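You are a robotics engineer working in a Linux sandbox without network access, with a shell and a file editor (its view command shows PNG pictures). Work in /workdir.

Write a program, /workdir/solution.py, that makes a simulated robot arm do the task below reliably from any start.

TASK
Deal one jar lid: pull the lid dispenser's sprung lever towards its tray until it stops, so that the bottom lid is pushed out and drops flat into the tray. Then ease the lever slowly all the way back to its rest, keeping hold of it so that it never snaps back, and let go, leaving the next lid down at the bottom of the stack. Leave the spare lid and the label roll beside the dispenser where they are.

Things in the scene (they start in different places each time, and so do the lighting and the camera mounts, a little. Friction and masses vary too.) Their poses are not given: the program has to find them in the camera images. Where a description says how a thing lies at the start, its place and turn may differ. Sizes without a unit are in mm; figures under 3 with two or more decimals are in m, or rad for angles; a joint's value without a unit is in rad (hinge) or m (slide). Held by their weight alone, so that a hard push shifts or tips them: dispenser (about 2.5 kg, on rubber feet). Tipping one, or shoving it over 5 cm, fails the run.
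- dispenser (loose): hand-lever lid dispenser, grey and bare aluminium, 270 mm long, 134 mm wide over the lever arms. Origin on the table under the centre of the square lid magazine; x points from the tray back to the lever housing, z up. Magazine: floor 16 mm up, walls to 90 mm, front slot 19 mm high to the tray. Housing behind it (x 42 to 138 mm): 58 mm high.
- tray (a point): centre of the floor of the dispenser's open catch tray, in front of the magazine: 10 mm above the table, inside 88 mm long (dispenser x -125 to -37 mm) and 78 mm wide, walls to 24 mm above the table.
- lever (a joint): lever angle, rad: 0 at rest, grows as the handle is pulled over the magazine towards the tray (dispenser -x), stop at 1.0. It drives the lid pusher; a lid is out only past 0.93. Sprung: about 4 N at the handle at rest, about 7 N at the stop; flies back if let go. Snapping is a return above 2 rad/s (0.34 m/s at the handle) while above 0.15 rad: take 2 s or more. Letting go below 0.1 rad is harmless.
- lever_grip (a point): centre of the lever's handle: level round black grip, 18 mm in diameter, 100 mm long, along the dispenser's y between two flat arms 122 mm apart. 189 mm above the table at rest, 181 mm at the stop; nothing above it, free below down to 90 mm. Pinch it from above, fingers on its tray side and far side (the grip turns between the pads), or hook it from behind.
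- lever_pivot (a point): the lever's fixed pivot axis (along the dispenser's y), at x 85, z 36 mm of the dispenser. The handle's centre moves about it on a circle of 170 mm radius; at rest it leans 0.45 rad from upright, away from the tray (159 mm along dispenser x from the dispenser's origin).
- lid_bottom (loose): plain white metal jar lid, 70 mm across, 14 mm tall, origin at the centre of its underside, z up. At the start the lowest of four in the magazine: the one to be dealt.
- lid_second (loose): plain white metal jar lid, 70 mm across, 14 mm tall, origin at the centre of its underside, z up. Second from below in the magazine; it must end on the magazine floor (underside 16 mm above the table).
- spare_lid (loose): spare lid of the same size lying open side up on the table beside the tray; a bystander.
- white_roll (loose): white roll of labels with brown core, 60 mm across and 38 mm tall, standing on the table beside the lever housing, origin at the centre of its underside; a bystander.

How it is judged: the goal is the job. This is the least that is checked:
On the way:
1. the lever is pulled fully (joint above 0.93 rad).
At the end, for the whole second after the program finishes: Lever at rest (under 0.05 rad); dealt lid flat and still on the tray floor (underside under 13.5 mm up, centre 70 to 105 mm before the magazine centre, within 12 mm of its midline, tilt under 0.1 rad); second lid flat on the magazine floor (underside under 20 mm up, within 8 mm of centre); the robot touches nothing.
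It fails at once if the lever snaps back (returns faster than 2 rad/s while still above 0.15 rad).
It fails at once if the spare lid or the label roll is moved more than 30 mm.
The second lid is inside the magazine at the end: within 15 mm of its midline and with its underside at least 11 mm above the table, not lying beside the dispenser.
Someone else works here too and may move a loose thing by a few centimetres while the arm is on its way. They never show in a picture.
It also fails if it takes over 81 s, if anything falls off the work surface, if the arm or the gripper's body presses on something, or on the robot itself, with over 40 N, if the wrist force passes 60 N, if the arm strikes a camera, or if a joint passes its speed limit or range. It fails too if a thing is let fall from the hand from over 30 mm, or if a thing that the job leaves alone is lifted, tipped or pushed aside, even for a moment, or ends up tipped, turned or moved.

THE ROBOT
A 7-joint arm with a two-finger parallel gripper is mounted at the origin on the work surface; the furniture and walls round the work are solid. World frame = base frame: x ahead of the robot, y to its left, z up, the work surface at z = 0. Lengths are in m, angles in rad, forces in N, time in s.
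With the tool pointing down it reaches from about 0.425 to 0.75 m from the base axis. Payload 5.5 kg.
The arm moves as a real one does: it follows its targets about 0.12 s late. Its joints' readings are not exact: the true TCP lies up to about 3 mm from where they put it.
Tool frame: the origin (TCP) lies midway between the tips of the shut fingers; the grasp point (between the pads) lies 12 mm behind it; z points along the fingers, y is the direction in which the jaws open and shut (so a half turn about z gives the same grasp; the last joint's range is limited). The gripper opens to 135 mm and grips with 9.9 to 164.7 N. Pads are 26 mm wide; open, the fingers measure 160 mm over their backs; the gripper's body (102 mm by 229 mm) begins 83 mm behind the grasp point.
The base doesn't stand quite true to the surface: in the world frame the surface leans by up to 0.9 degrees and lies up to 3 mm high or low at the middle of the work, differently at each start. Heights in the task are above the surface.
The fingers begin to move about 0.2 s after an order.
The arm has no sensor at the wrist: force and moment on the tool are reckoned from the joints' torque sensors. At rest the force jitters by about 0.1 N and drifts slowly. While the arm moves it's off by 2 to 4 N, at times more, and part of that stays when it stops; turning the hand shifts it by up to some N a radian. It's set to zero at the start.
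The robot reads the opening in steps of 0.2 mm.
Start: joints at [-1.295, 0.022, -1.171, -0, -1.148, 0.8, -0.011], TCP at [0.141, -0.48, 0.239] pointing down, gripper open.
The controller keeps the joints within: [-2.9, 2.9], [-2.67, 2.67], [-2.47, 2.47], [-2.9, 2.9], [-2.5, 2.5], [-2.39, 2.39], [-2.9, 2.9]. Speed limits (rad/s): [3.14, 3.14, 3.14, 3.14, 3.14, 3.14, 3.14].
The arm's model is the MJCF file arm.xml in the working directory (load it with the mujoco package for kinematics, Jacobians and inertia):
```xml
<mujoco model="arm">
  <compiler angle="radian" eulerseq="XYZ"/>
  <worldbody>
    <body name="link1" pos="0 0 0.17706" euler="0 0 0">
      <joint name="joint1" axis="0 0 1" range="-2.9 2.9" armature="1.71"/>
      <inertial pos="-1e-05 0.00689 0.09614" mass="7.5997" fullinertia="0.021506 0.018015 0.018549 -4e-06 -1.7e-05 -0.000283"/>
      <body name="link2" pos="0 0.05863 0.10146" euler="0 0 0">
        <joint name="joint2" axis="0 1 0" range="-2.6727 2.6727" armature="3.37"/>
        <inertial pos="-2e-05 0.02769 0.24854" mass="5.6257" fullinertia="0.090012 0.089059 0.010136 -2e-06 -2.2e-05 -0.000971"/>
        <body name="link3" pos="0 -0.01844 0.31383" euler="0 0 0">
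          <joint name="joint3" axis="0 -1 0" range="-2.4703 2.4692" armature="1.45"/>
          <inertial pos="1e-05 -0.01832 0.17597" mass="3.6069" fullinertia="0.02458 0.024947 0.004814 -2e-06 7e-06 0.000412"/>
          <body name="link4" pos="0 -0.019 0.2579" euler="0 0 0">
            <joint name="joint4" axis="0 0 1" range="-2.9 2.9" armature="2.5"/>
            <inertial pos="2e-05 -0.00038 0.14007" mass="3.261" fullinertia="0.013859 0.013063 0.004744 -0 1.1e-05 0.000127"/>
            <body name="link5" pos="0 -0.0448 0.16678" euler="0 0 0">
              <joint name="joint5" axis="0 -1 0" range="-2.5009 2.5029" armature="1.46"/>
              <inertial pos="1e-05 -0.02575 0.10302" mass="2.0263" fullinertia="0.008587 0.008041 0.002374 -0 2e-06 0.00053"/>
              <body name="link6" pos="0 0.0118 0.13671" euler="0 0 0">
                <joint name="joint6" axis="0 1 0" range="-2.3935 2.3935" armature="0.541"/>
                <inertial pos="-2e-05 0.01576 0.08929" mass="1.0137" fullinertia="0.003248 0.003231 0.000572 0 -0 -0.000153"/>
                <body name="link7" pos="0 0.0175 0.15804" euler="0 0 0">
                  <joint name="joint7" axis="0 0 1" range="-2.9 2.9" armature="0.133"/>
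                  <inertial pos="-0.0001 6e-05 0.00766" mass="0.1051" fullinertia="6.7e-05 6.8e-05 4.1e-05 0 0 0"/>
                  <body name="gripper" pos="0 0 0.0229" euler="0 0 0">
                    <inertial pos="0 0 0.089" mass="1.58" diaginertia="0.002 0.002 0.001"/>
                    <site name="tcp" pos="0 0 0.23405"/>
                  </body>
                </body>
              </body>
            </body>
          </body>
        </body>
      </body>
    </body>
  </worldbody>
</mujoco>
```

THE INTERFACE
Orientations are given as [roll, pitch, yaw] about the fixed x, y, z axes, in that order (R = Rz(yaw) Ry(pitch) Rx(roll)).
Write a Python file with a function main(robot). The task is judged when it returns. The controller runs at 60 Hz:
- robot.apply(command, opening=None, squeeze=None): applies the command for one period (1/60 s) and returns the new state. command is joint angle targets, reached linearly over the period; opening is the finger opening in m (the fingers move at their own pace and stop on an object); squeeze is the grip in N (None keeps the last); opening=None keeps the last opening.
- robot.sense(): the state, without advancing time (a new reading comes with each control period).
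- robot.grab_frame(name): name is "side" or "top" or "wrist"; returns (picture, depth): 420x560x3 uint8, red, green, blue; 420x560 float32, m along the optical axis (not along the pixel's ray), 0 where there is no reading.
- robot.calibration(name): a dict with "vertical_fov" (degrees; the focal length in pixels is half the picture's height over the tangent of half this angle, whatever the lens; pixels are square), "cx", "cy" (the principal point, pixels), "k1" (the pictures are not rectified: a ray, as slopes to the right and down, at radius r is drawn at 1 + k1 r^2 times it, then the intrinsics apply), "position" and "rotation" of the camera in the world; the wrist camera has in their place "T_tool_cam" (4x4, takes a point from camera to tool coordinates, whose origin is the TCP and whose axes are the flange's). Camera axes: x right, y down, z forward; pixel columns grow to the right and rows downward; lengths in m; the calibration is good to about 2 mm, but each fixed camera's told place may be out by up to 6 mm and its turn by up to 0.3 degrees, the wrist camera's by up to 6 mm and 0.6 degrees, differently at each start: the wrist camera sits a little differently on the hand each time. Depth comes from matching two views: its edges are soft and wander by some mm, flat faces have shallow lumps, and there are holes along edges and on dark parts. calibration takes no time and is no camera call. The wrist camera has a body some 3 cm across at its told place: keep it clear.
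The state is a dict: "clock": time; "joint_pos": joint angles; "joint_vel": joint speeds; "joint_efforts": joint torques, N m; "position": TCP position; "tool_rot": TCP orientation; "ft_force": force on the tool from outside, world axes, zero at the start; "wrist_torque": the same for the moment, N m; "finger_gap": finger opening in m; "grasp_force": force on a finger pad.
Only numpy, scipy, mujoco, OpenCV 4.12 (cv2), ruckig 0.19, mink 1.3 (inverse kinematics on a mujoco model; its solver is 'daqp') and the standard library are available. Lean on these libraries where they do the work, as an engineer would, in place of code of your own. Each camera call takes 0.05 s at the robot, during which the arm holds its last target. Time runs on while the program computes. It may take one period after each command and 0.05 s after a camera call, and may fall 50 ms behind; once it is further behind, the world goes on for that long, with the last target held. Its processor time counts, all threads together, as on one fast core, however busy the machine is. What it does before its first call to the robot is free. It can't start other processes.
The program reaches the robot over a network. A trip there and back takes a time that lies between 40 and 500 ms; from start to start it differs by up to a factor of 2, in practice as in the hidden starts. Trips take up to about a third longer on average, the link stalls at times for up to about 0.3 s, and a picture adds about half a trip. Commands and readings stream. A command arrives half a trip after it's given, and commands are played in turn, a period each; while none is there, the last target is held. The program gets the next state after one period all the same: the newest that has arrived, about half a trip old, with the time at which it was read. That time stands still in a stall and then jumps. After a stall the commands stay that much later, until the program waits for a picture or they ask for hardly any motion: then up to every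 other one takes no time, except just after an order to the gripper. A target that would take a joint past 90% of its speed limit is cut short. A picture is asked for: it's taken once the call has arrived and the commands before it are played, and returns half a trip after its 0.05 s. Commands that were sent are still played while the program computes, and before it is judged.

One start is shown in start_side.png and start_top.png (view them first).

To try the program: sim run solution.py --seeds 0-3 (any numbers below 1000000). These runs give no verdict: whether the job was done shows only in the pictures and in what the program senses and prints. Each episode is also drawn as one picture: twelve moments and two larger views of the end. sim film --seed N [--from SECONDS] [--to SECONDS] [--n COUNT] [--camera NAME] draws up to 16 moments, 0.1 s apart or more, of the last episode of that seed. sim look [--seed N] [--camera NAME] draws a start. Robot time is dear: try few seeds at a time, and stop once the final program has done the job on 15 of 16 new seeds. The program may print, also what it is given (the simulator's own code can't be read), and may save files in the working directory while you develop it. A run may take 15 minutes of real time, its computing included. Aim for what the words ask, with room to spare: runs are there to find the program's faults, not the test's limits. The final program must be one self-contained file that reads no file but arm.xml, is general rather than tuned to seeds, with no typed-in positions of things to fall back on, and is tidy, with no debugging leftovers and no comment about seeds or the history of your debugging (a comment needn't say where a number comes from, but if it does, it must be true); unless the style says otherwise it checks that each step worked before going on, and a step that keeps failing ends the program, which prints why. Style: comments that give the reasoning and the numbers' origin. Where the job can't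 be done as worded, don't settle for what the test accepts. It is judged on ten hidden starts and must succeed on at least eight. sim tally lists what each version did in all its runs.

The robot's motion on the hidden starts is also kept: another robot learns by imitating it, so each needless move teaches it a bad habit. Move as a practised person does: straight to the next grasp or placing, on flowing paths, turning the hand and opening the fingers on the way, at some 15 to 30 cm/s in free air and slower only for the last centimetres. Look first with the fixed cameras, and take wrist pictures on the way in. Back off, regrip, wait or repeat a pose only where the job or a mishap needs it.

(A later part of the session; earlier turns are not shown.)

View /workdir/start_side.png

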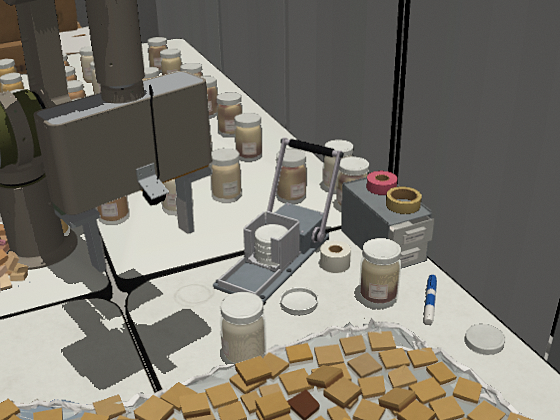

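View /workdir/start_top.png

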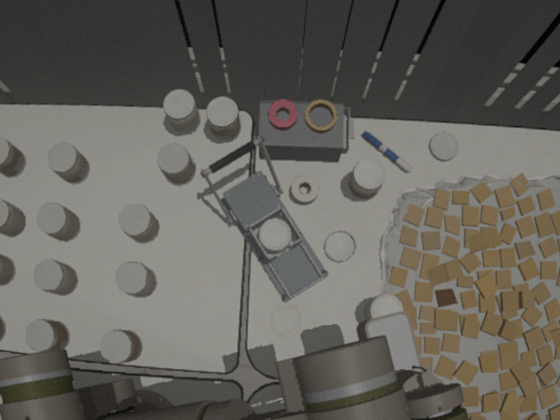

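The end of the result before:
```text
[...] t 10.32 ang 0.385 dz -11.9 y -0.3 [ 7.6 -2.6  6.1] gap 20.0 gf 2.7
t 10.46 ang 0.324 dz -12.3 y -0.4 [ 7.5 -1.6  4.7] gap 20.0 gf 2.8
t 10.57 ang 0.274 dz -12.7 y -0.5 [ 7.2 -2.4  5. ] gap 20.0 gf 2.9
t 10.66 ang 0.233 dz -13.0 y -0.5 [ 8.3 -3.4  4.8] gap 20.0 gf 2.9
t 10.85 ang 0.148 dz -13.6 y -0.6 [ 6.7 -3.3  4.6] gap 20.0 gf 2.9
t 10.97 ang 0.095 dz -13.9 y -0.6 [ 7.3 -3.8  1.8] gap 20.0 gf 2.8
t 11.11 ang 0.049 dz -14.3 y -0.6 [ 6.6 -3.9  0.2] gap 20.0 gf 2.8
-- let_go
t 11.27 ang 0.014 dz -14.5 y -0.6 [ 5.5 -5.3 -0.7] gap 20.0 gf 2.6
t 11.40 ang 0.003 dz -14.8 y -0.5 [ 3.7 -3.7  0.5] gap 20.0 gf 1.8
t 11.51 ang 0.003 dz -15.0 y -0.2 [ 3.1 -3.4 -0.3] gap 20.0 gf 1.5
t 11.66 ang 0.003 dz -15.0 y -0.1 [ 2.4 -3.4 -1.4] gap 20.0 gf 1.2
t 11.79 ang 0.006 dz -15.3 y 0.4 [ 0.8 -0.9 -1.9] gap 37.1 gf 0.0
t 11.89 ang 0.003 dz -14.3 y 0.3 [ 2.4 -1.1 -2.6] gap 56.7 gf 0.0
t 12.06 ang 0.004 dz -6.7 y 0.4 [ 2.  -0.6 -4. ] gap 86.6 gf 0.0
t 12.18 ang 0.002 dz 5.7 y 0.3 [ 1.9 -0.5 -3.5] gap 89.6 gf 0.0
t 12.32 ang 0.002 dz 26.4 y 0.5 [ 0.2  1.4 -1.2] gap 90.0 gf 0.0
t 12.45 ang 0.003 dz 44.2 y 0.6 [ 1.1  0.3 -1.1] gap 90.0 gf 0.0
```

```bash
cd /workdir; rm data/s_*; cat solution.py wrap.py > dev.py; cat >> dev.py <<'E'
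def _disturb(p):
    g=np.random.default_rng(int(-p.t[1]*1e6)); a=g.uniform(0,2*np.pi); d=0.045*np.array([np.cos(a),np.sin(a),0]); t=np.radians(g.uniform(-12,12))
    c=p.to_parent(GRIP_AT_REST+d); R=p.R@turn_about_z(t)
    if c[0]>0.64: d=-d; c=p.to_parent(GRIP_AT_REST+d)
    print('emulated shift',(-1e3*d@turn_about_z(t)).round(0),'turn %.1f'%-np.degrees(t)); return Pose(R,c-R@GRIP_AT_REST)
E
sim run dev.py --seeds 6-11
```

```text
seed 6: ran (18.27 s, 0.07 s of it while the program computed)
  peaks (forces smoothed over 0.04 s; joint_speed as a share of its limit): {'wrist_N': 16.12, 'joint_speed': 0.22}
  printed:
    at [ 0.401 -0.284  0.005] yaw 11
    emulated shift [ 11. -44.   0.] turn 4.1
    t3.2 shift mm [ 11.1 -39.5   0.6] turn 4.20 tray False 3: False 4: True
      take True t6.00 aim 0.030 ang 0.020 gf 3.9
      pull True t10.90 aim 1.035 ang 1.004 gf 3.9
      ease_back True t14.28 aim 0.000 ang 0.047 gf 1.9
    t15.7 shift mm [-0.6  0.2  1.3] turn -0.06 tray True 3: True 4: False
    Done: one lid flat in the tray, the stack down, the lever at rest.
seed 7: ran (16.52 s, 0.17 s of it while the program computed)
  peaks (forces smoothed over 0.04 s; joint_speed as a share of its limit): {'wrist_N': 14.94, 'joint_speed': 0.23}
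  printed:
    at [ 0.399 -0.257  0.002] yaw 1
    emulated shift [22. 39.  0.] turn -1.5
    t2.8 shift mm [20.7 36.5 -1. ] turn -1.09 tray False 3: False 4: True
      take True t5.06 aim 0.030 ang 0.023 gf 3.9
      pull True t9.75 aim 1.035 ang 1.008 gf 3.9
      ease_back True t13.07 aim 0.000 ang 0.050 gf 1.9
    t14.4 shift mm [-0.1  0.   0.8] turn -0.38 tray True 3: True 4: False
    Done: one lid flat in the tray, the stack down, the lever at rest.
seed 8: ran (18.41 s, 0.08 s of it while the program computed)
  peaks (forces smoothed over 0.04 s; joint_speed as a share of its limit): {'wrist_N': 17.19, 'joint_speed': 0.21}
  printed:
    at [ 0.405 -0.188  0.001] yaw 37
    emulated shift [  6. -45.   0.] turn -9.0
    t3.4 shift mm [  9.7 -45.6  -0.7] turn -8.24 tray False 3: False 4: True
      take True t6.28 aim 0.030 ang 0.026 gf 4.3
      pull True t11.22 aim 1.035 ang 1.015 gf 5.7
      ease_back True t14.63 aim 0.000 ang 0.032 gf 1.6
    t16.0 shift mm [-0.5  0.6  1. ] turn -0.07 tray True 3: True 4: False
    Done: one lid flat in the tray, the stack down, the lever at rest.
seed 9: ran (14.65 s, 0.05 s of it while the program computed)
  peaks (forces smoothed over 0.04 s; joint_speed as a share of its limit): {'wrist_N': 18.65, 'joint_speed': 0.18}
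  printed:
    at [ 0.413 -0.325  0.002] yaw 37
    emulated shift [-36.  28.   0.] turn -11.5
    t3.1 shift mm [-39.8  29.5  -2.3] turn -11.08 tray False 3: False 4: True
      take True t5.47 aim 0.030 ang 0.025 gf 4.4
      pull True t8.09 aim 1.020 ang 1.004 gf 3.7
      ease_back True t11.18 aim 0.000 ang 0.046 gf 1.7
    t12.6 shift mm [-0.2  0.7  0.2] turn -0.10 tray True 3: True 4: False
    Done: one lid flat in the tray, the stack down, the lever at rest.
seed 10: ran (17.06 s, 0.06 s of it while the program computed)
  peaks (forces smoothed over 0.04 s; joint_speed as a share of its limit): {'wrist_N': 11.97, 'joint_speed': 0.23}
  printed:
    at [ 0.452 -0.284  0.005] yaw -4
    emulated shift [31. 33.  0.] turn -3.5
    t3.0 shift mm [29.4 27.7 -8.9] turn -3.02 tray False 3: False 4: True
      take True t5.46 aim 0.030 ang 0.018 gf 4.0
      pull True t10.24 aim 1.035 ang 1.002 gf 3.9
      ease_back True t13.47 aim 0.000 ang 0.048 gf 2.3
    t14.9 shift mm [0.  0.2 1.3] turn -0.14 tray True 3: True 4: False
    Done: one lid flat in the tray, the stack down, the lever at rest.
seed 11: ran (21.36 s, 0.07 s of it while the program computed)
  peaks (forces smoothed over 0.04 s; joint_speed as a share of its limit): {'wrist_N': 16.08, 'joint_speed': 0.24}
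  printed:
    at [ 0.357 -0.294 -0.004] yaw -14
    emulated shift [-17. -42.   0.] turn -11.5
    t2.9 shift mm [ -7.1 -46.2  -2.3] turn -9.67 tray False 3: False 4: True
      take True t5.53 aim 0.030 ang 0.029 gf 2.7
      pull True t14.38 aim 1.065 ang 1.025 gf 3.8
      ease_back True t17.75 aim -0.000 ang 0.044 gf 1.6
    t19.1 shift mm [-1.5  0.3  1.1] turn 0.26 tray True 3: True 4: False
    Done: one lid flat in the tray, the stack down, the lever at rest.
seed 6 drawn, picture: /workdir/pics/film_24_6.png
seed 7 drawn, picture: /workdir/pics/film_24_7.png
seed 8 drawn, picture: /workdir/pics/film_24_8.png
seed 9 drawn, picture: /workdir/pics/film_24_9.png
seed 10 drawn, picture: /workdir/pics/film_24_10.png
seed 11 drawn, picture: /workdir/pics/film_24_11.png
6 run
```

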